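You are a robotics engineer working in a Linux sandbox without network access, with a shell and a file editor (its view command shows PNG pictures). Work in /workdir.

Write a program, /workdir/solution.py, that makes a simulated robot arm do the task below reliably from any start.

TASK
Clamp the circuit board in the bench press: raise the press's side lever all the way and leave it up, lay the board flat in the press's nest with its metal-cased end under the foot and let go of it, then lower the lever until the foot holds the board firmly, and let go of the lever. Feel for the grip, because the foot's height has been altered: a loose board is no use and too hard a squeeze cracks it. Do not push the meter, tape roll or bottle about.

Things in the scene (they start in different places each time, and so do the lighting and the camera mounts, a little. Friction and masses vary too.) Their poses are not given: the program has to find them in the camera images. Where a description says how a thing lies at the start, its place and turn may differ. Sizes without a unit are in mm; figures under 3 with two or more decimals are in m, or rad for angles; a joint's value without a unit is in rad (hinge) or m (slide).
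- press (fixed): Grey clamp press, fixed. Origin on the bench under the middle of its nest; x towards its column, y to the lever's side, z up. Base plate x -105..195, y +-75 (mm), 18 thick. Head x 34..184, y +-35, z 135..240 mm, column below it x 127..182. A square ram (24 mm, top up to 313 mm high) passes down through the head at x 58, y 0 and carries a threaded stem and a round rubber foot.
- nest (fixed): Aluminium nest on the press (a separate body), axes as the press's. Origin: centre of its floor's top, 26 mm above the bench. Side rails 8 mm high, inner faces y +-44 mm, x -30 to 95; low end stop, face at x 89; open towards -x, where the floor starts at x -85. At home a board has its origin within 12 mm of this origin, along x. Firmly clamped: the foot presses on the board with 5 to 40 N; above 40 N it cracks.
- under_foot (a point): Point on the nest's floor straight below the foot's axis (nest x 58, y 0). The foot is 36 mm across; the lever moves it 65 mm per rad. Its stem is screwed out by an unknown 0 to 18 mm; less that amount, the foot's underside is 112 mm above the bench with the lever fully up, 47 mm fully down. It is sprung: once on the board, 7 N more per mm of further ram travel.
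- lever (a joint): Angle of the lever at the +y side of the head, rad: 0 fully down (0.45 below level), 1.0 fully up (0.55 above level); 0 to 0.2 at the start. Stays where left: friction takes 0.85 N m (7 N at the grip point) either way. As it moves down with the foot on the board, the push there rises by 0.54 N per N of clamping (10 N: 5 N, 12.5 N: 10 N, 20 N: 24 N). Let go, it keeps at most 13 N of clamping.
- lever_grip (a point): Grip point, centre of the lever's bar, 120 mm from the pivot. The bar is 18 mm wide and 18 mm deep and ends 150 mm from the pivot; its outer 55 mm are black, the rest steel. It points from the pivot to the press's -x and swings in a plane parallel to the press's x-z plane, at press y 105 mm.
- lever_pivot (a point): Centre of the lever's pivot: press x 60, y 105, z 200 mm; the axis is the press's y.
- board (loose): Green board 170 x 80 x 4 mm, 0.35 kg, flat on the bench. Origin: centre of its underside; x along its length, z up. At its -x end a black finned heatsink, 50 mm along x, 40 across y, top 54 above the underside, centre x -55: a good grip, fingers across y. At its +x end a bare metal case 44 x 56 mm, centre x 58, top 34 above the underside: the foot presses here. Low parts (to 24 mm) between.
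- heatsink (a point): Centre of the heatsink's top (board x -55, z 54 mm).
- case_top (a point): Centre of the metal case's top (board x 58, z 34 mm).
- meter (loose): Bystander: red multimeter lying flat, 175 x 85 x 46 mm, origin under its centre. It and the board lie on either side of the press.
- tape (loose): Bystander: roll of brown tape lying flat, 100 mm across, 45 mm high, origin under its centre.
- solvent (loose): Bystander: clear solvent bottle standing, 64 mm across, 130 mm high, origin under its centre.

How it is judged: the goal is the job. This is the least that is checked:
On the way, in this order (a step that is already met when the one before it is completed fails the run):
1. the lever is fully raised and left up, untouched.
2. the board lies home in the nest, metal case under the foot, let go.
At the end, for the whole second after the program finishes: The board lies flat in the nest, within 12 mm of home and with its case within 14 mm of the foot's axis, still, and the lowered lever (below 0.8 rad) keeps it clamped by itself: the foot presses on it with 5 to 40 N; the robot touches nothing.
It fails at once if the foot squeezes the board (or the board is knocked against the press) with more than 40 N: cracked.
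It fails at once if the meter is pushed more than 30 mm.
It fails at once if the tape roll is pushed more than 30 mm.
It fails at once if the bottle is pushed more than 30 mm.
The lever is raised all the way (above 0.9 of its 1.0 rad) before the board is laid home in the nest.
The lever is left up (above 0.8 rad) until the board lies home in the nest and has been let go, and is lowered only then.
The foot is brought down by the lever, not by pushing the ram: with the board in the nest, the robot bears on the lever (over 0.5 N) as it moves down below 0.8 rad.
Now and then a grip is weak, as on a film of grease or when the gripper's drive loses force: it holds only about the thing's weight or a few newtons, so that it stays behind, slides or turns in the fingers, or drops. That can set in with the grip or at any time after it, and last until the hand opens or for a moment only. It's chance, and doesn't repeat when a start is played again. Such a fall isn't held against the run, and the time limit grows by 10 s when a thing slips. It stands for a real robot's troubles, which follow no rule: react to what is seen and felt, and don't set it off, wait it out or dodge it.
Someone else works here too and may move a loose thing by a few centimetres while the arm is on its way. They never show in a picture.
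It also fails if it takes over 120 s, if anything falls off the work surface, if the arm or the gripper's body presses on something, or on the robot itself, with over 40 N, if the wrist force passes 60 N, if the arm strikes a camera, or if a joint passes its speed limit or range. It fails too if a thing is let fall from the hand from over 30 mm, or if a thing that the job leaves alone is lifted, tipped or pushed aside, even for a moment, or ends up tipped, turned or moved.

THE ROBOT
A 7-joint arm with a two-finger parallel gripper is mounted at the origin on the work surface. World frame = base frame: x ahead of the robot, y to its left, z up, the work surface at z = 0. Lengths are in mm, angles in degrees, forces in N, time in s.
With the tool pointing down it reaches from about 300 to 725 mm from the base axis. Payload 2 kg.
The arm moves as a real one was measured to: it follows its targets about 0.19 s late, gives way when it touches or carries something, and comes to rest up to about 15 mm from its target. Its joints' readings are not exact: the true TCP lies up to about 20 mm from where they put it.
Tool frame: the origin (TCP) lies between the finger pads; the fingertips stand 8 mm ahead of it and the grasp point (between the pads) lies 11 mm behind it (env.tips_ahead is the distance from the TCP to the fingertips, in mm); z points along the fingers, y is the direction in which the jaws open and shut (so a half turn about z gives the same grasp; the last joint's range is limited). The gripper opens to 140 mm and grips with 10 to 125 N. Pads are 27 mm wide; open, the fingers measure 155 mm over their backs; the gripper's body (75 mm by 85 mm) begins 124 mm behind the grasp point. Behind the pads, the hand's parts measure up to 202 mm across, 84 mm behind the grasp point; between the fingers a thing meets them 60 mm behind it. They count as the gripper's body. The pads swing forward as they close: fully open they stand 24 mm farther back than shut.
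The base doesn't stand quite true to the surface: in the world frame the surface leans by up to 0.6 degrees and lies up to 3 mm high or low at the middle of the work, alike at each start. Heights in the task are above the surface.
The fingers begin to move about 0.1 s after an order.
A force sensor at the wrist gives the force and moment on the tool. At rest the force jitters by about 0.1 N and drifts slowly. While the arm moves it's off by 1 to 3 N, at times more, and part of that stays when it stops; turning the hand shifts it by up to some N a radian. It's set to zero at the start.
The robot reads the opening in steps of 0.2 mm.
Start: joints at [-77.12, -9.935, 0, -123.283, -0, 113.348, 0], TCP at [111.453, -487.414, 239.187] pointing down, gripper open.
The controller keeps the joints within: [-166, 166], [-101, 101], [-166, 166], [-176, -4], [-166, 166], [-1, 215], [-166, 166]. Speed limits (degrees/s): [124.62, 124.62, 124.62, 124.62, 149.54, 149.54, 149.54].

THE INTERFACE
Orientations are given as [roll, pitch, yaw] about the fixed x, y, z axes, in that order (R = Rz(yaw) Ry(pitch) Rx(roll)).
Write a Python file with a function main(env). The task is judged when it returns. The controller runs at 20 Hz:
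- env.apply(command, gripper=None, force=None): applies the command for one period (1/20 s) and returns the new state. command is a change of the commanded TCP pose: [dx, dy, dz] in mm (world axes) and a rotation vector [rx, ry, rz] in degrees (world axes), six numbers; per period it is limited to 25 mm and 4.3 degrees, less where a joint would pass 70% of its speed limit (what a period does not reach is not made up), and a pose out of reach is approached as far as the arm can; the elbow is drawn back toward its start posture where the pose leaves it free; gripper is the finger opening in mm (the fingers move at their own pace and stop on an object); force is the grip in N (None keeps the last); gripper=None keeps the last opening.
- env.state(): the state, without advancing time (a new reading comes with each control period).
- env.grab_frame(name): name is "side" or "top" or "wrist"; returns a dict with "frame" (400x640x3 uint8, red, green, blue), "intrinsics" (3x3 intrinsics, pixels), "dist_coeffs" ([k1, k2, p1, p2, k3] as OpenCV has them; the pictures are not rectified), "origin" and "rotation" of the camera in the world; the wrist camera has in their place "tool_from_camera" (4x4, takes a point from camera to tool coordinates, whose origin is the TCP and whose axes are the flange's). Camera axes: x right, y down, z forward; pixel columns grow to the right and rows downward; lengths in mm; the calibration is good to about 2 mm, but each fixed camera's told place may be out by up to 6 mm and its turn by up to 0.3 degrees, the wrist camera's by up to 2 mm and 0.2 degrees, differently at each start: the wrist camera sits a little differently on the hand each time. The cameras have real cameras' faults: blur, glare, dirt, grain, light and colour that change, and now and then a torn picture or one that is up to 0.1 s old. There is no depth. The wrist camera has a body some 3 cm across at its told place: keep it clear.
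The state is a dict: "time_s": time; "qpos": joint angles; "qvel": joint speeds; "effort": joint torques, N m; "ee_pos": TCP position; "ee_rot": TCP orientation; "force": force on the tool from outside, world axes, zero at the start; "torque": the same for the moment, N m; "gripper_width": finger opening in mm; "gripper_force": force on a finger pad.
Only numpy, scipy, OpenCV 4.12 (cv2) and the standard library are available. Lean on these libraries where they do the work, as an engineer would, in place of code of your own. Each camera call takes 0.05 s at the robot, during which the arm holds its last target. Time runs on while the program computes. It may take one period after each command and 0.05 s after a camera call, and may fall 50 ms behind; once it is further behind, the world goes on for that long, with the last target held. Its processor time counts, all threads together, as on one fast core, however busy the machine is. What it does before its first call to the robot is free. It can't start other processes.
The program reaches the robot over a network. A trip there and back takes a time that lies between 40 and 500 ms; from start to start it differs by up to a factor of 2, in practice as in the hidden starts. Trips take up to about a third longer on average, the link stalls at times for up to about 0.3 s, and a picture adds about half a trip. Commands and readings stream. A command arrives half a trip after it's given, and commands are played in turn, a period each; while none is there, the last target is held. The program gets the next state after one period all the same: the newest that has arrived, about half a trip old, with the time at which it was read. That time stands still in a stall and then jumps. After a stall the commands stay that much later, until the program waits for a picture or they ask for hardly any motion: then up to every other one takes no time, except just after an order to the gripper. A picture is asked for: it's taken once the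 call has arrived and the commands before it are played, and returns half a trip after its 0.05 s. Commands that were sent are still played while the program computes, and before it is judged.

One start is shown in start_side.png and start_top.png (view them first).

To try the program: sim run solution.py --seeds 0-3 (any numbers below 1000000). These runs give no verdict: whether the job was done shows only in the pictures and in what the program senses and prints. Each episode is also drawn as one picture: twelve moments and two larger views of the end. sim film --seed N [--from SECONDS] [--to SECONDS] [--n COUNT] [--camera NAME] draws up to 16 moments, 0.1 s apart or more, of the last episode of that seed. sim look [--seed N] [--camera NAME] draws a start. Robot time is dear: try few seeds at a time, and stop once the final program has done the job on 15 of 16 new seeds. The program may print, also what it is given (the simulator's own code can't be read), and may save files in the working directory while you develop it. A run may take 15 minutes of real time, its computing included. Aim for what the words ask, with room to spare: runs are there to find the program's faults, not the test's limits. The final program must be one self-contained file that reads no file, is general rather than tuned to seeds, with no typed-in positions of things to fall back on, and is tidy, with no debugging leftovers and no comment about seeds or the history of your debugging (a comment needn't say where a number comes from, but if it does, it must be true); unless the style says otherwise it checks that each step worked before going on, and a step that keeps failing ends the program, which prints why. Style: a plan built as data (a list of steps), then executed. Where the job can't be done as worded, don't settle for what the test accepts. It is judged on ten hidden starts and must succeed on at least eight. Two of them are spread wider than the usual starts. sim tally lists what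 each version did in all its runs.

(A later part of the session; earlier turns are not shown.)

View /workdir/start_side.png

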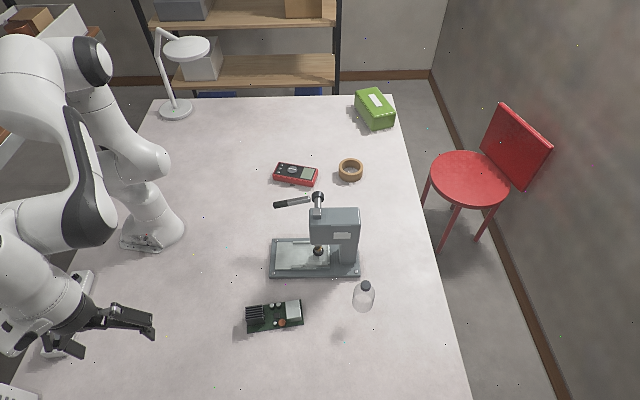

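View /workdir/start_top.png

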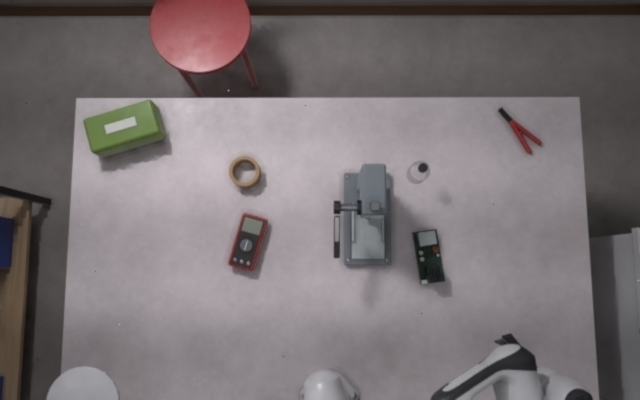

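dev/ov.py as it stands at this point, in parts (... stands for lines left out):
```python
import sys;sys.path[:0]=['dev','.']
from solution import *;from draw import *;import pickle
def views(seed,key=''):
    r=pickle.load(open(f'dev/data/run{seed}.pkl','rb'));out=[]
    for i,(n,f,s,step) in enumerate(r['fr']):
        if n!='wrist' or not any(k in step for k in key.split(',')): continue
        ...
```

```bash
cd /workdir; python3 - <<'E'
s=open('solution.py').read()
s=s[:s.index('# ---------------------------------------------------------------- the arm')]
s+='''# ---------------------------------------------------------------- the arm

PERIOD = 0.05
LAG = 10                                        # periods from a command to the reading that shows it


class Arm:
    """Guarded motion. Free moves are open loop; servo() takes out what friction and load leave."""

    def __init__(self, env):
        self.env = env
        self.state = env.state()
        self.command = self.pose
        self.under_way = deque([np.zeros(6)], LAG)
        self.repeats = 0                        # periods for which no new reading has come
        self.forces = deque([np.zeros(3)], 3)
        self.zero = np.zeros(3)
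        self.holding = None                     # least opening while something is in the hand

    @property
    def pose(self):
        return pose(self.state["ee_pos"], self.state["ee_rot"])

    @property
    def time(self):
        return self.state["time_s"]

    @property
    def opening(self):
        return self.state["gripper_width"]

    @property
    def force(self):
        return np.mean(self.forces, 0) - self.zero

    def tare(self):
        self.zero = np.mean(self.forces, 0)

    def step(self, delta=(0,) * 6, limit=None, opening=None, grip=None):
        """One control period. A guarded one waits out a stall of the link, so as not to move blind."""
        delta, before = np.array(delta, float), self.time
        self.command = shifted(self.command, delta)
        self.under_way.append(delta)
        self.state = self.env.apply(delta, opening, grip)
        self.repeats = self.repeats + 1 if self.time == before else 0
        while limit and self.repeats > 1 and self.time == before:
            self.state = self.env.apply(np.zeros(6))
        self.forces.append(np.array(self.state["force"]))
        if self.holding and self.opening < self.holding:
            self.holding = None
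            raise Fault("the grip was lost")
        if limit and norm(self.force) > limit:
            message = f"the hand met {norm(self.force):.0f} N unexpectedly"
            self.relax()
            raise Fault(message)

    def relax(self):
        """Take the strain off by bringing the target back to where the hand is."""
        back = difference(self.command, self.pose)
        n = int(max(norm(back[:3]) / 8, norm(back[3:]) / 2)) + 1
        for _ in range(n):
            self.step(back / n)

    def rest(self, least=0.55, most=1.5):
        """Wait until the commands have been played and the hand is still."""
        start, recent = self.time, deque([self.pose], 4)
        while True:
            self.step()
            recent.append(self.pose)
            waited = self.time - start
            if waited > most or (waited > least and norm(difference(recent[0], recent[-1])[:3]) < 0.7):
                return

    def move(self, *waypoints, speed=220, limit=20, opening=None):
        """Pass through the waypoints with rounded corners. Returns before the arm has caught up."""
        self.tare()
        steps, last = [], self.command
        for T in waypoints:
            delta = difference(last, T)
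            n = int(max(norm(delta[:3]) / speed, norm(delta[3:]) / 50) / PERIOD) + 1
            steps += [delta / n] * n
            last = T
        for delta in np.apply_along_axis(np.convolve, 0, np.array(steps), np.ones(7) / 7)[:-1]:
            self.step(delta, limit, opening)
            opening = None
        self.step(difference(self.command, last), limit)

    def servo(self, goal, tolerance, speed=30, limit=12, until=None, patience=2.5, point=(0, 0, 0)):
        """Steer the measured pose to the goal; stops early, returning True, once until() holds.

        The tolerance (mm, degrees) is along the goal's axes, at the given point of the tool.
        Commands still under way are counted as done, which keeps the lag from causing overshoot.
        """
        axes, at = np.kron(np.eye(2), goal[:3, :3]), pose(point)
        seconds = patience + norm(difference(self.pose, goal)[:3]) / speed
        for _ in range(int(seconds / PERIOD)):
            if until and until():
                return True
            error, coming = (difference(T @ at, goal @ at) @ axes
                             for T in (self.pose, shifted(self.pose, sum(self.under_way))))
            if np.all(np.maximum(np.abs(error), np.abs(coming)) < tolerance):
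                break
            delta = axes @ np.clip(3 * coming, -speed, speed) * PERIOD
            self.step(difference(self.command, shifted(self.command @ at, delta) @ inv(at)), limit)
        return False

    def jaws(self, opening, grip=None):
        """Order an opening and wait until the fingers have stopped."""
        self.holding = None
        self.step(opening=opening, grip=grip)
        start, recent = self.time, deque([self.opening], 4)
        while self.time < start + 2.5 and abs(self.opening - opening) > 2:
            self.step()
            recent.append(self.opening)
            if self.time > start + 0.55 and np.ptp(recent) < 0.3:
                break

    def grasp(self, width, grip):
        """Close gently on a thing of this width, then tighten."""
        for opening in np.arange(width + 16, width - 6, -2.0):
            self.step(opening=opening, grip=20)
        self.jaws(0, grip)
        if abs(self.opening - width) > 5:
            raise Fault(f"the fingers closed to {self.opening:.0f} mm, not {width}")
        self.holding = width - 6

    def view(self, name):
        shot = self.env.grab_frame(name)
        self.state = self.env.state()
        self.under_way.extend([np.zeros(6)] * LAG)
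        if name == "wrist":
            return View(shot, self.pose @ shot["tool_from_camera"], self.opening)
        return View(shot, pose(shot["origin"], shot["rotation"]))


# ---------------------------------------------------------------- the job

def hand(xyz, tilt=0):
    """Tool pose pointing down, jaws across y, the fingertips swung towards +x by tilt."""
    return pose(xyz, (180, -tilt, 0))


# In the press's frame.
LOOKOUT = hand((-130, 70, 315), 20)             # shows the nest, the head and the lever
LANE = -140                                     # x at which the hand can pass the lever sideways
NEST_FLOOR = 26
HOME = pose((-3, 0, NEST_FLOOR))                # the board, a little short of the end stop
ABOVE_HOME = pose((0, 0, 20)) @ HOME            # midway between touching the rails and the foot
CARRY_HEIGHT = 52
# In the board's frame.
HEATSINK_GRIP = hand((-53, 0, 30))
HOVER = pose((0, 0, 62)) @ HEATSINK_GRIP        # fingertips well above the heatsink
# In the tool's frame: the middle of the stretch of board that lies between the rails.
RAILS_MIDDLE = (82, 0, 30)
# Height, roll and pitch at which a dropped board may lie: on the bench, the nest, or across an edge.
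WAYS_OF_LYING = [(0, 0, 0), (28, 0, 0), (14, 18, 0), (14, -18, 0), (16, 0, -12), (22, 12, -8), (22, -12, -8)]

BOARD_OPENING = 80
SAG = pose((0, 0, 10))                          # the arm gives about this much under the board's weight
LEVER_RADIUS = 120
LEVER_TILT = 15
LEVER_FRICTION = 7
CLAMPING_PUSH = 8.5                             # push beyond the friction; clamps with at least 15 N


def on_lever(angle, height, tool_point):
    """Press frame: the hand with tool_point at this height over the lever's grip point."""
    return hand(carry(lever_frame(angle), (-LEVER_RADIUS, 0, height)), LEVER_TILT) @ inv(pose(tool_point))


def gripping_lever(angle):
    return on_lever(angle, 0, (0, 0, -18))


def pushing_lever(angle):
    return on_lever(angle, 9, (-13, 0, 8))      # the near edge of the shut fingertips on the bar's top


def angle_at(pose_at, tool):
    """The lever angle at which pose_at(angle) comes closest to the tool's pose."""
    centre = (pose_at(0)[:3, 3] + pose_at(np.pi)[:3, 3]) / 2
    (x0, _, z0), (x, _, z) = pose_at(0)[:3, 3] - centre, tool[:3, 3] - centre
    return np.arctan2(z, -x) - np.arctan2(z0, -x0)


class Job:
    """The steps of the plan and what they know. Poses are where the arm's own readings put them."""

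    def __init__(self, env):
        self.arm = Arm(env)
        self.press_top = self.press_side = None     # the press as the fixed cameras have it
        self.press = self.nest = None               # the press from the lookout, and from over the nest
        self.lever = None
        self.board = None                           # where it was last seen or let go
        self.held = None                            # the board in the tool's frame
        self.safe_spot = None                       # where the hand last held it over free bench
        self.home = False

    def look(self, camera, find, least, what):
        """Take pictures until find(view) gives a fit with enough support."""
        for _ in range(3):
            view = self.arm.view(camera)
            fit = find(view)
            if fit.support >= least:
                return view, fit.pose
        raise Fault(f"{what} is not seen in the {camera} camera (support {fit.support:.2f})")

    def in_lane(self, T, z=None, x=LANE):
        """T drawn back, if need be, to where the hand can pass the press and its lever."""
        local = inv(self.press) @ T
        local[0, 3] = min(local[0, 3], x)
        if z is not None:
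            local[2, 3] = z
        return self.press @ local

    def survey(self):
        model = PRESS + LEVER.placed(lever_frame(0.1))
        _, self.press_top = self.look(
            "top", lambda v: v.sweep(model, (400, 780), (-280, 280), span(40, 4)), 0.38, "the press")
        _, self.press_side = self.look(
            "side", lambda v: v.locate(PRESS, self.press_top, 24, 2.5, (15, 15, 3, 0.3, 0.3, 2)), 0.38, "the press")
        self.press = levelled(self.press_top)

    def reach_lookout(self):
        x, y = self.arm.pose[:2, 3]
        halfway = pose(rpy=(0, 0, np.degrees(np.arctan2(y, x)) / 2)) @ hand((430, 0, 340))
        self.arm.move(halfway, self.press @ LOOKOUT, speed=280)

    # ----- the lever

    def sight_lever(self):
        """Measure the press and the lever's angle from the lookout."""
        self.arm.move(self.press @ LOOKOUT, opening=140)
        self.arm.rest()
        guess, sigma = levelled(self.press), (30, 30, 12, 0.7, 0.7, 3)
        wrist, press = self.look("wrist", lambda v: v.locate(PRESS, guess, 40, 2.5, sigma), 0.35, "the press")
        score = wrist.lever_scores(press, 2) + self.arm.view("side").lever_scores(self.press_side, 1)
        self.lever = LEVER_ANGLES[score.argmax()]
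        self.press = wrist.refine(PRESS + LEVER.placed(lever_frame(self.lever)), press, guess, sigma).pose

    def swing(self, pose_at, direction, speed, limit):
        """Drive the lever up (+1) or down (-1), yielding its angle and the push on it each period.

        The arm is soft, so its target runs ahead of the hand along the tangent to the lever's arc.
        speed() is the pace of that target.
        """
        arm = self.arm
        start = angle_at(pose_at, inv(self.press) @ arm.pose)
        offset, travel = difference(self.press @ pose_at(start), arm.command), 0
        while True:
            angle = angle_at(pose_at, inv(self.press) @ arm.pose)
            tangent = direction * (self.press @ lever_frame(angle))[:3, 2]
            yield angle, -arm.force @ tangent
            travel += speed() * PERIOD
            lead = travel - direction * (angle - start) * LEVER_RADIUS
            if lead > 150:
                raise Fault("the lever does not follow the hand")
            target = pose(lead * tangent) @ shifted(self.press @ pose_at(angle), offset)
            arm.step(difference(arm.command, target), limit)

    def grip_lever(self):
        arm, grip = self.arm, self.press @ gripping_lever(self.lever)
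        arm.move(grip @ pose((0, 0, -50)), speed=180, opening=60)
        arm.servo(grip, (4, 2.5, 4, 2, 2.5, 2), speed=60)
        arm.tare()
        arm.grasp(18, 25)

    def raise_lever(self):
        """Swing the lever up until its stop is felt. The bar turns between the pads on the way."""
        running = [2 * LEVER_FRICTION]
        for angle, push in self.swing(gripping_lever, +1, lambda: 45, limit=35):
            if self.lever + 0.1 < angle < 0.85:
                running.append(push)
            if angle > 1.25 or (angle > 0.9 and push > np.median(running) + 5):
                break
        self.arm.rest(0.2, 0.2)
        self.leave_lever()

    def leave_lever(self):
        self.arm.holding = None
        self.arm.relax()
        self.arm.jaws(60)
        self.arm.move(self.arm.command @ pose((0, 0, -55)), speed=140, limit=35)

    def check_lever_up(self):
        self.sight_lever()
        if self.lever < 0.95:
            raise Fault(f"the lever stands at only {self.lever:.2f} rad")

    def lower_lever(self):
        """Push the lever down with the shut fingertips until the foot is felt to clamp."""
        arm, start = self.arm, self.press @ pushing_lever(min(self.lever, 1) + 0.13)
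        arm.move(self.press @ hand((LANE, 70, 325), LEVER_TILT), pose((0, 0, 25)) @ start, opening=0)
        arm.servo(start, (4, 1.5, 5, 2, 2.5, 2), speed=50)
        arm.rest(0.3)
        arm.tare()
        running, pushes, speed = [LEVER_FRICTION], deque([0], 8), 0
        for angle, push in self.swing(pushing_lever, -1, lambda: speed, limit=26):
            if 0.56 < angle < 0.8 and push > 2:     # the foot cannot be on the board yet
                running.append(push)
            pushes.append(push)
            friction = np.median(running)
            if angle < 0.62 and min(pushes) > friction + CLAMPING_PUSH:
                break
            if angle < self.lever - 0.2 and max(pushes) < 2:
                raise Fault("the fingertips are not on the lever")
            if angle < 0.02:
                raise Fault("the foot meets nothing")
            speed = 35 if angle > 0.72 else np.interp(push - friction, (1.5, 4), (16, 7))
            if angle < 0.62 and push > friction + CLAMPING_PUSH:
                speed = 0
        self.lever = angle
        arm.move(self.press @ pushing_lever(angle + 0.35), speed=80, limit=40)

    def back_off_lever(self):
        self.leave_lever()
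        self.sight_lever()

    def check_clamped(self):
        clamped_at = self.lever
        self.sight_lever()
        if self.lever > min(clamped_at + 0.15, 0.56):
            raise Fault(f"the lever stands at {self.lever:.2f} rad, too high to clamp")

    # ----- the board

    def find_board(self):
        """From the lookout: search around where the board was lost, or else the whole bench."""
        if self.board is not None:
            view, (x, y, _) = self.arm.view("wrist"), self.board[:3, 3]
            poses = [pose((x, y, self.press[2, 3] + z), (roll, pitch, heading(self.board) + turn))
                     for z, roll, pitch in WAYS_OF_LYING for turn in span(36, 4)]
            found = view.search(BOARD, poses, grid(span(66, 3), span(66, 3), [0]))
            fit = best(view.refine(BOARD, T, T, (9, 9, 9, 8, 8, 5)) for _, T in found[:12])
            if fit.support > 0.58:
                self.board = fit.pose
                return
        _, board = self.look("top", lambda v: v.sweep(BOARD, (300, 760), (-540, 540), span(72, 6)), 0.58, "the board")
        self.board = levelled(self.press @ inv(self.press_top) @ board)

    def reach_board(self):
        """Come in low from the robot's side, which keeps the wide part of the hand under the lever."""
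        arm, hover = self.arm, self.board @ HOVER
        arm.move(self.in_lane(arm.command), self.in_lane(hover, 190), self.in_lane(hover), hover,
                 opening=BOARD_OPENING)
        arm.rest()

    def sight_board(self):
        """Measure the board from just over its heatsink, following it if it has been moved."""
        for _ in range(3):
            guess = self.board
            view, self.board = self.look(
                "wrist", lambda v: v.locate(BOARD, guess, 56, 15, (30, 30, 12, 3, 3, 10)), 0.52, "the board")
            error = difference(self.arm.pose, self.board @ HOVER)
            if norm(error[:2]) < 16 and norm(error[3:]) < 8:
                self.home = self.lies_home(view)
                return
            self.arm.move(self.board @ HOVER, speed=100)
            self.arm.rest()
        raise Fault("the hand does not come to rest over the heatsink")

    def sight_nest(self, view, board):
        """Measure the press in a picture that also shows the board over or in the nest."""
        guess = self.press if self.nest is None else self.nest
        model = PRESS + BOARD.without_edges().placed(inv(guess) @ board)
        fit = view.locate(model, guess, 18, 0, (10, 10, 6, 0.5, 0.5, 0.6))
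        if fit.support > 0.33:
            self.nest = fit.pose
        return fit.support > 0.33

    def lies_home(self, view):
        if norm((inv(self.press) @ self.board)[:2, 3]) > 35 or not self.sight_nest(view, self.board):
            return False
        board = inv(self.nest) @ self.board
        corners = carry(board, grid((-30, 85), (-40, 40), [0]))
        return bool(-9 < board[0, 3] < 7 and np.abs(corners[:, 1]).max() < 46
                    and np.ptp(corners[:, 2]) < 4.5 and abs(board[2, 3] - NEST_FLOOR) < 7)

    def grip_board(self):
        arm, grip = self.arm, self.board @ HEATSINK_GRIP
        arm.tare()
        arm.servo(grip, (3, 2, 3, 1.2, 1.5, 1.2), speed=45, limit=10)
        arm.grasp(38, 70)
        self.held = inv(arm.pose) @ self.board
        self.held[1, 3] = 0                         # the jaws centre the heatsink and square it up
        self.held[:3, :3] = hand((0, 0, 0), np.degrees(np.arcsin(self.held[0, 2])))[:3, :3]
        self.safe_spot = None

    def carrying(self, board):
        return board @ inv(self.held)

    def check_hold(self):
        """See that the board still sits in the fingers as it did. Returns the view."""
        guess = self.arm.pose @ self.held
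        view, board = self.look(
            "wrist", lambda v: v.locate(BOARD, guess, 8, 0, (5, 3, 4, 0.5, 3, 0.4)), 0.5, "the held board")
        held = inv(self.arm.pose) @ board
        slip = difference(self.held, held)
        if norm(slip[:3]) > 10 or norm(slip[3:]) > 4:
            raise Fault("the board has slipped in the fingers")
        self.held = held
        return view

    def over_nest(self):
        x, y, _ = (inv(self.press) @ self.arm.pose)[:3, 3]
        return x > LANE + 20 and abs(y) < 40

    def lift_board(self):
        up = levelled(self.arm.pose @ self.held)
        up[2, 3] = self.press[2, 3] + (ABOVE_HOME[2, 3] if self.over_nest() else CARRY_HEIGHT)
        self.arm.move(SAG @ self.arm.command, SAG @ self.carrying(up), speed=80)
        self.arm.rest()
        self.check_hold()

    def carry_board(self):
        """Draw the board back from the bystanders, bring it before the nest and slide it under the foot."""
        arm = self.arm
        entry = self.in_lane(self.carrying(self.press @ pose((0, 0, CARRY_HEIGHT))))
        y = (inv(self.press) @ arm.pose)[1, 3]
        if abs(y) > 120:
            back = min(LANE, 380 - norm(self.press[:2, 3]))
            beside = self.in_lane(entry @ pose((0, -np.sign(y) * 140, 0)), x=back)
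            self.safe_spot = SAG @ beside
            arm.move(self.in_lane(arm.command, x=back), self.safe_spot, speed=150, limit=14)
            arm.rest()
            self.check_hold()
        if not self.over_nest():
            arm.move(SAG @ entry, speed=90, limit=10)
            before = self.carrying(self.press @ pose((-70, 0, 0)) @ ABOVE_HOME)
            arm.servo(before, (15, 5, 3.5, 2, 1.5, 2), limit=10)
        self.safe_spot = None
        arm.servo(self.carrying(self.press @ ABOVE_HOME), (4, 3, 4, 1.5, 1.5, 1.2), speed=55, limit=9)
        arm.rest(0.2)

    def align_board(self):
        """Line the board up with the rails, both seen in the same picture."""
        arm = self.arm
        for _ in range(5):
            view = self.check_hold()
            board = arm.pose @ self.held
            if not self.sight_nest(view, board):
                continue
            between_rails = carry(inv(self.nest) @ board, [(-30, 0, 0), (85, 0, 0)])
            if np.abs(between_rails[:, 1]).max() < 1.8:
                return
            arm.tare()
            arm.servo(self.carrying(self.nest @ ABOVE_HOME), (5, 0.7, 5, 1.5, 1.5, 0.7), point=RAILS_MIDDLE)
            arm.rest(0.2)
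        raise Fault("the board cannot be lined up with the rails")

    def lower_board(self, board, speed):
        """Lower the held board towards this pose until it is felt to lie on something."""
        arm = self.arm
        arm.tare()
        return arm.servo(pose((0, 0, -14)) @ self.carrying(board), 1, speed=speed, limit=22,
                         until=lambda: arm.force[2] > 5, point=RAILS_MIDDLE)

    def let_go(self):
        """Open the fingers and rise to look at the board."""
        self.arm.jaws(BOARD_OPENING)
        self.arm.move(self.board @ HOVER, speed=100)
        self.arm.rest()

    def lay_board(self):
        if not self.lower_board(self.nest @ HOME, speed=14):
            raise Fault("the nest's floor is not felt")
        self.arm.rest(0.2, 0.2)
        self.board = self.nest @ HOME
        self.let_go()

    def check_home(self):
        self.sight_board()
        if not self.home:
            raise Fault("the board does not lie flat at home")

    def withdraw(self):
        arm = self.arm
        arm.move(pose((0, 0, 15)) @ arm.command, self.in_lane(arm.command, 150), self.in_lane(arm.command, 300),
                 opening=BOARD_OPENING)

    def abandon_grip(self):
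        """Let go and draw back to the lookout, to search for the board afresh."""
        self.arm.jaws(BOARD_OPENING)
        self.arm.move(self.board @ HOVER, speed=100, limit=35)
        self.withdraw()
        self.arm.move(self.press @ LOOKOUT, opening=140)
        self.arm.rest()

    def set_down(self):
        """After a slip, a drop or a bump: put the board down if it is still held, and rise to look at it."""
        arm, under_hand = self.arm, self.arm.pose
        try:
            if arm.holding:
                if self.safe_spot is not None and 20 < abs((inv(self.press) @ arm.pose)[1, 3]) < 125:
                    arm.move(self.safe_spot, speed=80, limit=14)
                arm.step(grip=10)                   # a drooping board can then turn back level
                arm.rest()
                self.lower_board(self.lying_under(arm.pose), speed=35)
                under_hand = arm.pose
        except Fault:
            under_hand = arm.pose
        self.board = self.lying_under(under_hand)
        self.let_go()

    def lying_under(self, tool):
        """The board as it would lie if put straight down from the hand at this pose."""
        board = levelled(tool @ self.held)
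        x, y, _ = (inv(self.press) @ board)[:3, 3]
        board[2, 3] = self.press[2, 3] + (NEST_FLOOR if x > -100 and abs(y) < 60 else 0)
        return board

    def is_home(self):
        return self.home


# ---------------------------------------------------------------- the plan

# A step is left out if unless(job) holds. After a Fault its remedy is run and the plan is taken up
# again at the step named by resume, or else at the same step.
Step = namedtuple("Step", "name action remedy resume unless", defaults=(None, None, None))

PLAN = [
    Step("find the press", Job.survey),
    Step("go to the press", Job.reach_lookout),
    Step("look at the lever", Job.sight_lever),
    Step("grip the lever", Job.grip_lever, Job.back_off_lever),
    Step("raise the lever", Job.raise_lever, Job.back_off_lever, "grip the lever"),
    Step("see that the lever stays up", Job.check_lever_up, None, "grip the lever"),
    Step("find the board", Job.find_board),
    Step("go to the board", Job.reach_board, Job.abandon_grip, "find the board"),
    Step("look at the board", Job.sight_board, Job.abandon_grip, "find the board"),
    Step("grip the heatsink", Job.grip_board, Job.let_go, "look at the board", Job.is_home),
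    Step("lift the board", Job.lift_board, Job.set_down, "look at the board", Job.is_home),
    Step("carry the board under the foot", Job.carry_board, Job.set_down, "look at the board", Job.is_home),
    Step("line the board up with the rails", Job.align_board, Job.set_down, "look at the board", Job.is_home),
    Step("lay the board in the nest", Job.lay_board, Job.set_down, "look at the board", Job.is_home),
    Step("see that the board is home", Job.check_home, None, "look at the board", Job.is_home),
    Step("draw the hand back", Job.withdraw),
    Step("lower the lever", Job.lower_lever, Job.back_off_lever),
    Step("see that the lever stays down", Job.check_clamped, None, "lower the lever"),
]
TRIES = 4


def main(env):
    job, names, faults = Job(env), [step.name for step in PLAN], Counter()
    index = 0
    while index < len(PLAN):
        step = PLAN[index]
        try:
            if not (step.unless and step.unless(job)):
                step.action(job)
            index += 1
        except Fault as fault:
            faults[step.name] += 1
            print(f"{job.arm.time:.0f} s: could not {step.name}: {fault}.")
            try:
                if step.remedy:
                    step.remedy(job)
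            except Fault as second:
                print(f"{job.arm.time:.0f} s: while recovering: {second}.")
            if faults[step.name] == TRIES:
                print(f"Giving up: could not {step.name} in {TRIES} tries.")
                return
            index = names.index(step.resume or step.name)
    print(f"The board is clamped, after {job.arm.time:.0f} s.")
'''
open('solution.py','w').write(s)
E
python3 - <<'E'
from solution import *
for a in (0,.5,1,1.2): print(angle_at(pushing_lever,pushing_lever(a)),angle_at(gripping_lever,gripping_lever(a)))
h=inv(hand((0,0,0),5))@pose((0,0,0)); print(h.round(3)); print(hand((0,0,0),np.degrees(np.arcsin(h[0,2]))).round(3))
E
cat > dev/sum.py <<'E'
import sys;sys.path[:0]=['dev','.']
from solution import *;import pickle
np.set_printoptions(precision=1,suppress=True,linewidth=220)
for seed in sys.argv[1:]:
    r=pickle.load(open(f'dev/data/run{seed}.pkl','rb'));ev=r['ev'];o=f'{seed}: T {ev[-1][1]:.0f} '
    g=lambda k:[e for e in ev if k in e[0]]
    try:
        o+='up %s '%[round(float(e[2]['lever']),2) for e in g('stays up')]
        e=g('line the')[-1];b=inv(e[2]['nest'])@e[3]@e[2]['held'];o+='al %s nest-press %s '%(carry(b,[(-30,0,0),(85,0,0)])[:,1],difference(e[2]['press'],e[2]['nest']))
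        L=[l for l in r['log'] if l[0].startswith('lay') and l[2]['gripper_width']<42];l=L[-1][2];b=inv(e[2]['nest'])@pose(l['ee_pos'],l['ee_rot'])@e[2]['held']
        o+='land %s '%difference(pose((0,0,26)),b)[:3]
        e=g('is home')[-1];b=inv(e[2]['nest'])@e[2]['board'];c=carry(b,grid((-30,85),(-40,40),[0]));o+='home %s ymax %.1f ptp %.1f '%(difference(pose((0,0,26)),b),abs(c[:,1]).max(),np.ptp(c[:,2]))
        e=g('lower the')[-1];P=e[2]['press'];L=[l for l in r['log'] if l[0].startswith('lower the')];z=None;A=[]
        for l in L:
            a=angle_at(pushing_lever,inv(P)@pose(l[2]['ee_pos'],l[2]['ee_rot']));A.append((a,l[2]['force']))
        A=A[[i for i,x in enumerate(A) if x[0]>1.05][-1]-3:] ;z=A[0][1]
        pu=np.array([(a,(f-z)@(P@lever_frame(a))[:3,2]) for a,f in A]);k=pu[:,0].argmin()
        fr=np.median(pu[:k][(pu[:k,0]>.56)&(pu[:k,0]<.8),1]);mx=np.convolve(pu[:,1],np.ones(3)/3).max()
        o+='fric %.1f clamp %.0f ang %.2f/%.2f '%(fr,(mx-fr)/.54,e[2]['lever'],ev[-1][2]['lever'])
    except Exception as x: o+=repr(x)
    sup={}
    for f in r['fits']: sup.setdefault(r['fr'][f['i']][0][0]+f['kind'][0],[]).append(f['support'])
    q=np.array([l[2]['qpos'] for l in r['log']])
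    print(o,{k:round(min(v),2) for k,v in sup.items()},'q4 %.0f'%q[:,3].min())
E
dev/run.sh 24; dev/run.sh 13; python3 dev/sum.py 24 13
```

```text
0.0 0.0
0.5 0.5000000000000002
1.0000000000000004 1.0000000000000004
1.2000000000000002 1.2000000000000002
[[ 0.996 -0.     0.087  0.   ]
 [-0.    -1.     0.     0.   ]
 [ 0.087 -0.    -0.996  0.   ]
 [ 0.     0.     0.     1.   ]]
[[ 0.996 -0.     0.087  0.   ]
 [ 0.    -1.    -0.     0.   ]
 [ 0.087  0.    -0.996  0.   ]
 [ 0.     0.     0.     1.   ]]
seed 24: stopped at 120.01 s: out of time (120.01 s, 4.43 s of it while the program computed)
  peaks (forces smoothed over 0.04 s; joint_speed as a share of its limit): {'wrist_N': 25.85, 'joint_speed': 0.46}; upsets: ['board was moved 35 mm at 7.4 s']
  printed:
    Traceback (most recent call last):
      File "/workdir/dev/cur.py", line 853, in main
        step.action(job)
        ~~~~~~~~~~~^^^^^
      File "/workdir/dev/cur.py", line 899, in w
        try: fn(job)
             ~~^^^^^
      File "/workdir/dev/cur.py", line 767, in lay_board
        raise Fault("the nest's floor is not felt")
    program.Fault: the nest's floor is not felt
    
    During handling of the above exception, another exception occurred:
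    
    Traceback (most recent call last):
      File "/workdir/dev/cur.py", line 905, in main
        try: _main(Env())
             ~~~~~^^^^^^^
      File "/workdir/dev/cur.py", line 860, in main
        step.remedy(job)
        ~~~~~~~~~~~^^^^^
      File "/workdir/dev/cur.py", line 899, in w
        try: fn(job)
             ~~^^^^^
      File "/workdir/dev/cur.py", line 798, in set_down
        arm.rest()
        ~~~~~~~~^^
      File "/workdir/dev/cur.py", line 369, in rest
        self.step()
        ~~~~~~~~~^^
      File "/workdir/dev/cur.py", line 345, in step
        self.state = self.env.apply(delta, opening, grip)
                     ~~~~~~~~~~~~~~^^^^^^^^^^^^^^^^^^^^^^
      File "/workdir/dev/cur.py", line 882, in apply
        st=env.apply(c,g,f);a=G['job'].arm
    Over: ended
           top press 0.75 [540.6  40.2   0. ]
           side press 0.76 [  5.5 -14.2  -1.6  -0.2  -0.1   0.4]
    1.4 find the press 
    4.3 go to the press 
           wrist press 0.69 [ 14.4 -18.3  12.3  -0.1  -0.4  -0.9]
    6.1 look at the lever lever 0.14
    10.4 grip the lever lever 0.14
    16.5 raise the lever lever 0.14
           wrist press 0.64 [ 1.  -0.4 -0.2 -0.6 -0.5  0. ]
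    19.0 see that the lever stays up lever 1.00
           top board 0.87 [539.1 229.7  -0. ]
    19.4 find the board 
    24.0 go to the board 
           wrist board 0.89 [ 0.6  0.1 -0.7 -2.2 -3.5 -0.4]
    24.6 look at the board 
    28.6 grip the heatsink 
           wrist board 0.93 [-0.5  0.6  1.  -0.1  0.8  0.2]
    30.8 lift the board 
           wrist board 0.88 [-0.2  0.2  0.5 -0.   0.6  0.1]
    38.6 carry the board under the foot 
           wrist board 0.84 [ 0.6  0.2 -0.6 -0.   0.   0.2]
           wrist press 0.36 [-7.5 -0.5  2.3  0.  -0.   0. ]
    39.0 line the board up with the rails 
    44.5 lay the board in the nest 
           wrist board 0.66 [-1.6 -2.7  3.2  1.7  1.4  3.5]
           wrist press 0.43 [ 1.6 -2.6  2.1 -0.1  0.1 -0.9]
    44.8 see that the board is home 
    45 s: could not see that the board is home: the board does not lie flat at home.
           wrist board 0.65 [-0.5  0.1  1.   0.6  0.8  0. ]
           wrist press 0.39 [ 0.2 -0.2  1.2 -0.1 -0.  -0.3]
    45.5 look at the board 
    49.5 grip the heatsink 
           wrist board 0.74 [ 2.3 -2.7 -5.5 -0.   0.5 -0.1]
    51.4 lift the board 
    52.9 carry the board under the foot 
           wrist board 0.77 [-0.2  0.4  0.3  0.  -0.1 -0.1]
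           wrist press 0.34 [ 2.  -1.8  4.5  0.   0.1 -0. ]
           wrist board 0.75 [ 3.8 -0.2 -5.4 -0.3 -0.1  0.4]
           wrist press 0.39 [-2.2  1.   3.2 -0.  -0.   0.7]
    56.7 line the board up with the rails 
    61.0 lay the board in the nest 
    61 s: could not lay the board in the nest: the nest's floor is not felt.
    64.4 remedy 
           wrist board 0.81 [ 2.3 -1.5 -4.4 -2.5 -1.5 -0.1]
           wrist press 0.41 [-0.5 -1.5  1.1 -0.1  0.  -0.4]
    64.8 look at the board 
    68.8 grip the heatsink 
           wrist board 0.80 [ 0.3  0.8  0.6 -0.1  0.3  0.2]
    70.7 lift the board 
    72.5 carry the board under the foot 
           wrist board 0.91 [ 0.6  0.6  0.6  0.  -0.3  0.1]
           wrist press 0.36 [-0.3  2.3  2.1 -0.1 -0.2 -0. ]
           wrist board 0.88 [-0.3 -0.  -0.1 -0.   0.4  0. ]
           wrist press 0.31 [-0.8 -5.1 -6.8  0.  -0.1 -0.1]
           wrist board 0.88 [-0.   0.  -0.   0.   0.2  0. ]
           wrist press 0.28 [-0.9 -5.3 -5.4  0.  -0.1 -0.3]
           wrist board 0.88 [-0.1  0.   0.   0.   0.1  0. ]
           wrist press 0.29 [-0.9 -5.3 -5.5  0.  -0.1 -0.3]
           wrist board 0.88 [-0.   0.  -0.   0.   0.1  0. ]
           wrist press 0.31 [-1.3 -5.5 -5.4  0.  -0.1 -0. ]
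    77.7 line the board up with the rails 
    78 s: could not line the board up with the rails: the board cannot be lined up with the rails.
    82.8 remedy 
           wrist board 0.79 [ 0.9 -3.1 -4.2 -2.7 -1.3  0. ]
           wrist press 0.35 [-0.4 -2.5 -1.1 -0.  -0.  -0.4]
    83.2 look at the board 
    87.2 grip the heatsink 
           wrist board 0.80 [ 0.5  0.9  0.6 -0.1  0.1  0.1]
    89.1 lift the board 
    91.7 carry the board under the foot 
           wrist board 0.91 [-0.2  0.1  0.6  0.  -0.2  0.1]
           wrist press 0.34 [ 3.6  2.6  1.7 -0.1 -0.   0.5]
           wrist board 0.92 [-0.1 -0.1 -0.3  0.   0.3 -0. ]
           wrist press 0.27 [ -2.9 -16.8  -0.7  -0.   -0.    0.2]
           wrist board 0.91 [-0.   0.   0.   0.   0.1  0. ]
           wrist press 0.28 [ -3.1 -16.8  -0.7   0.   -0.    0.2]
           wrist board 0.91 [-0.  -0.   0.   0.   0.1  0. ]
           wrist press 0.28 [ -2.9 -16.6  -0.3  -0.   -0.1   0.3]
           wrist board 0.88 [0.  0.1 0.  0.  0.  0. ]
           wrist press 0.28 [ -3.2 -16.7  -0.4   0.   -0.    0.2]
    96.9 line the board up with the rails 
    97 s: could not line the board up with the rails: the board cannot be lined up with the rails.
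    102.4 remedy 
           wrist board 0.66 [ 1.2 -2.5 -3.9 -0.7 -1.9  0.8]
           wrist press 0.37 [-2.  -2.8 -2.9 -0.1  0.2 -0.2]
    102.8 look at the board 
    106.8 grip the heatsink 
           wrist board 0.79 [-0.1 -0.2 -0.  -0.   0.5  0.4]
    108.7 lift the board 
    110.5 carry the board under the foot 
           wrist board 0.87 [ 0.2  0.3 -0.6 -0.   0.3  0.2]
           wrist press 0.30 [ 2.6  3.9 -1.6  0.  -0.2  0. ]
           wrist board 0.89 [ 0.1  0.  -0.   0.   0.1  0. ]
           wrist press 0.31 [ -0.8 -14.6  -3.7  -0.1  -0.1   0.6]
           wrist board 0.89 [-0.  0.  0.  0.  0.  0.]
           wrist press 0.34 [ 3.3  3.3 -7.3 -0.  -0.2  0.3]
           wrist board 0.88 [-0.4 -0.5  0.3 -0.   0.5 -0. ]
           wrist press 0.37 [ 0.4  0.1  2.  -0.1 -0.1  0.2]
    114.9 line the board up with the rails 
    119.7 lay the board in the nest 
    120 s: could not lay the board in the nest: the nest's floor is not felt.
    119.9 remedy 
    EXC Over('ended')
    KEY 376172
seed 24 drawn, picture: /workdir/pics/film_37_24.png
1 run
seed 13: ran (105.26 s, 5.58 s of it while the program computed)
  peaks (forces smoothed over 0.04 s; joint_speed as a share of its limit): {'wrist_N': 26.21, 'joint_speed': 0.42}; upsets: ['board was moved 32 mm at 22.6 s']
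  printed:
           top press 0.71 [622.4 -47.3   0.2]
           side press 0.73 [-9.7 -0.1  0.  -0.1  0.2 -0.1]
    1.4 find the press 
    4.2 go to the press 
           wrist press 0.74 [  2.7 -12.5  13.1   1.3  -0.6  -0.6]
    6.0 look at the lever lever 0.22
    9.8 grip the lever lever 0.22
    15.9 raise the lever lever 0.22
           wrist press 0.72 [ 0.2  0.5 -0.   1.3 -0.6 -0.3]
    18.7 see that the lever stays up lever 0.98
           top board 0.88 [ 568.4 -224.9    0. ]
    19.2 find the board 
    24.5 go to the board 
           wrist board 0.93 [-22.5 -31.   -2.7  -2.1  -1.7  -0.3]
           wrist board 0.91 [-0.2  0.   0.2  0.7 -1.  -0.2]
    27.4 look at the board 
    31.2 grip the heatsink 
           wrist board 0.82 [-0.4  2.7  2.2 -0.4  1.  -0.2]
    33.5 lift the board 
           wrist board 0.87 [-0.4 -0.2  0.9  0.1  0.9 -0.2]
    42.2 carry the board under the foot 
           wrist board 0.76 [ 0.6 -0.3 -0.9  0.   0.2 -0.1]
           wrist press 0.58 [-2.3 -2.  -3.4 -0.1  0.1  0.5]
           wrist board 0.82 [-2.  -0.3  0.3  0.   0.4 -0. ]
           wrist press 0.60 [ 0.1  0.1 -1.1  0.1  0.3 -0. ]
    45.1 line the board up with the rails 
    50.1 lay the board in the nest 
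           wrist board 0.91 [-0.3 -3.9 -0.8 -3.1 -0.9 -0.4]
           wrist press 0.52 [ 0.1  0.2 -3.7 -0.3  0.1 -0.2]
    50.5 see that the board is home 
    51 s: could not see that the board is home: the board does not lie flat at home.
           wrist board 0.88 [ 0.1 -0.1  0.2 -0.4 -0.6 -0.1]
           wrist press 0.54 [ 0.1 -0.   0.1 -0.2  0.1 -0. ]
    51.1 look at the board 
    55.0 grip the heatsink 
           wrist board 0.83 [-1.5  2.6  3.4  0.   0.3 -0.1]
    56.9 lift the board 
    59.1 carry the board under the foot 
           wrist board 0.89 [ 1.   0.1 -1.2 -0.   0.3  0.1]
           wrist press 0.51 [ 2.8 -1.   3.8  0.  -0.1  0.2]
           wrist board 0.89 [-0.1  0.  -0.1  0.   0.4  0. ]
           wrist press 0.57 [-2.9  0.4  0.   0.   0.2 -0.1]
    62.9 line the board up with the rails 
    68.0 lay the board in the nest 
           wrist board 0.83 [ 5.6 -3.8 -1.3 -2.1 -1.9  0.9]
           wrist press 0.53 [ 0.1  0.1 -2.9 -0.1  0.1 -0.1]
    68.4 see that the board is home 
    68 s: could not see that the board is home: the board does not lie flat at home.
           wrist board 0.82 [ 0.1 -0.3  0.1 -1.1 -0.1 -0.5]
           wrist press 0.55 [ 0.1  0.2 -0.4 -0.1  0.1 -0. ]
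    69.0 look at the board 
    72.8 grip the heatsink 
           wrist board 0.84 [-1.4  2.7  3.6 -0.  -0.5 -0. ]
    74.7 lift the board 
    75.5 carry the board under the foot 
           wrist board 0.85 [-0.2 -0.   0.2  0.1  0.9 -0.2]
           wrist press 0.48 [ 2.9 -0.6  3.2 -0.   0.2  0.3]
    75.9 line the board up with the rails 
    81.2 lay the board in the nest 
           wrist board 0.81 [ 3.  -4.2 -0.8 -2.8 -1.7  0.5]
           wrist press 0.56 [-3.2  0.7 -3.8 -0.2  0.  -0.1]
    81.6 see that the board is home 
    82 s: could not see that the board is home: the board does not lie flat at home.
           wrist board 0.80 [ 0.2 -0.1  0.3 -0.5 -0.7 -0.2]
           wrist press 0.56 [ 0.  -0.  -0.1 -0.1  0.  -0. ]
    82.2 look at the board 
    86.2 grip the heatsink 
    87.4 lift the board 
    87 s: could not lift the board: the grip was lost.
    89.4 remedy 
           wrist board 0.77 [-3.5  0.3 -4.1 -1.4 -3.3  0.4]
           wrist press 0.56 [-0.4 -1.4  5.2 -0.1 -0.1 -0. ]
    89.8 look at the board 
    93.7 grip the heatsink 
           wrist board 0.86 [-1.   2.5  1.7  0.1  0.9  0.2]
    95.6 lift the board 
    97.2 carry the board under the foot 
           wrist board 0.83 [ 0.3 -0.2 -0.8  0.   1.   0.1]
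           wrist press 0.57 [ 0.6  0.7 -1.   0.1  0.3 -0. ]
    97.5 line the board up with the rails 
    103.1 lay the board in the nest 
           wrist board 0.79 [ 4.6 -2.7 -1.2 -1.4 -2.3  0.5]
           wrist press 0.56 [-0.9  0.5 -2.9 -0.1 -0.3 -0.2]
    103.5 see that the board is home 
    104 s: could not see that the board is home: the board does not lie flat at home.
    Giving up: could not see that the board is home in 4 tries.
    KEY 388460
seed 13 drawn, picture: /workdir/pics/film_38_13.png
1 run
24: T 120 up [1.0] al [0.9 0.1] nest-press [-1.9 -2.7  8.8 -0.5 -0.2 -0.4] land [ -3.7   0.6 -11.6] home [-6.2 -0.3  1.1  1.8  1.3  4.4] ymax 46.1 ptp 5.2 IndexError('list index out of range') {'tp': 0.75, 'sp': 0.76, 'wp': 0.27, 'tb': 0.87, 'wb': 0.65} q4 -152
13: T 104 up [0.98] al [1.7 1.2] nest-press [-2.  -2.7 -4.  -1.   1.4  0.4] land [-0.3  0.7  0.5] home [ 2.9 -2.5  1.8 -1.1 -2.1  0.7] ymax 42.9 ptp 5.8 IndexError('list index out of range') {'tp': 0.71, 'sp': 0.73, 'wp': 0.48, 'tb': 0.88, 'wb': 0.76} q4 -154
```

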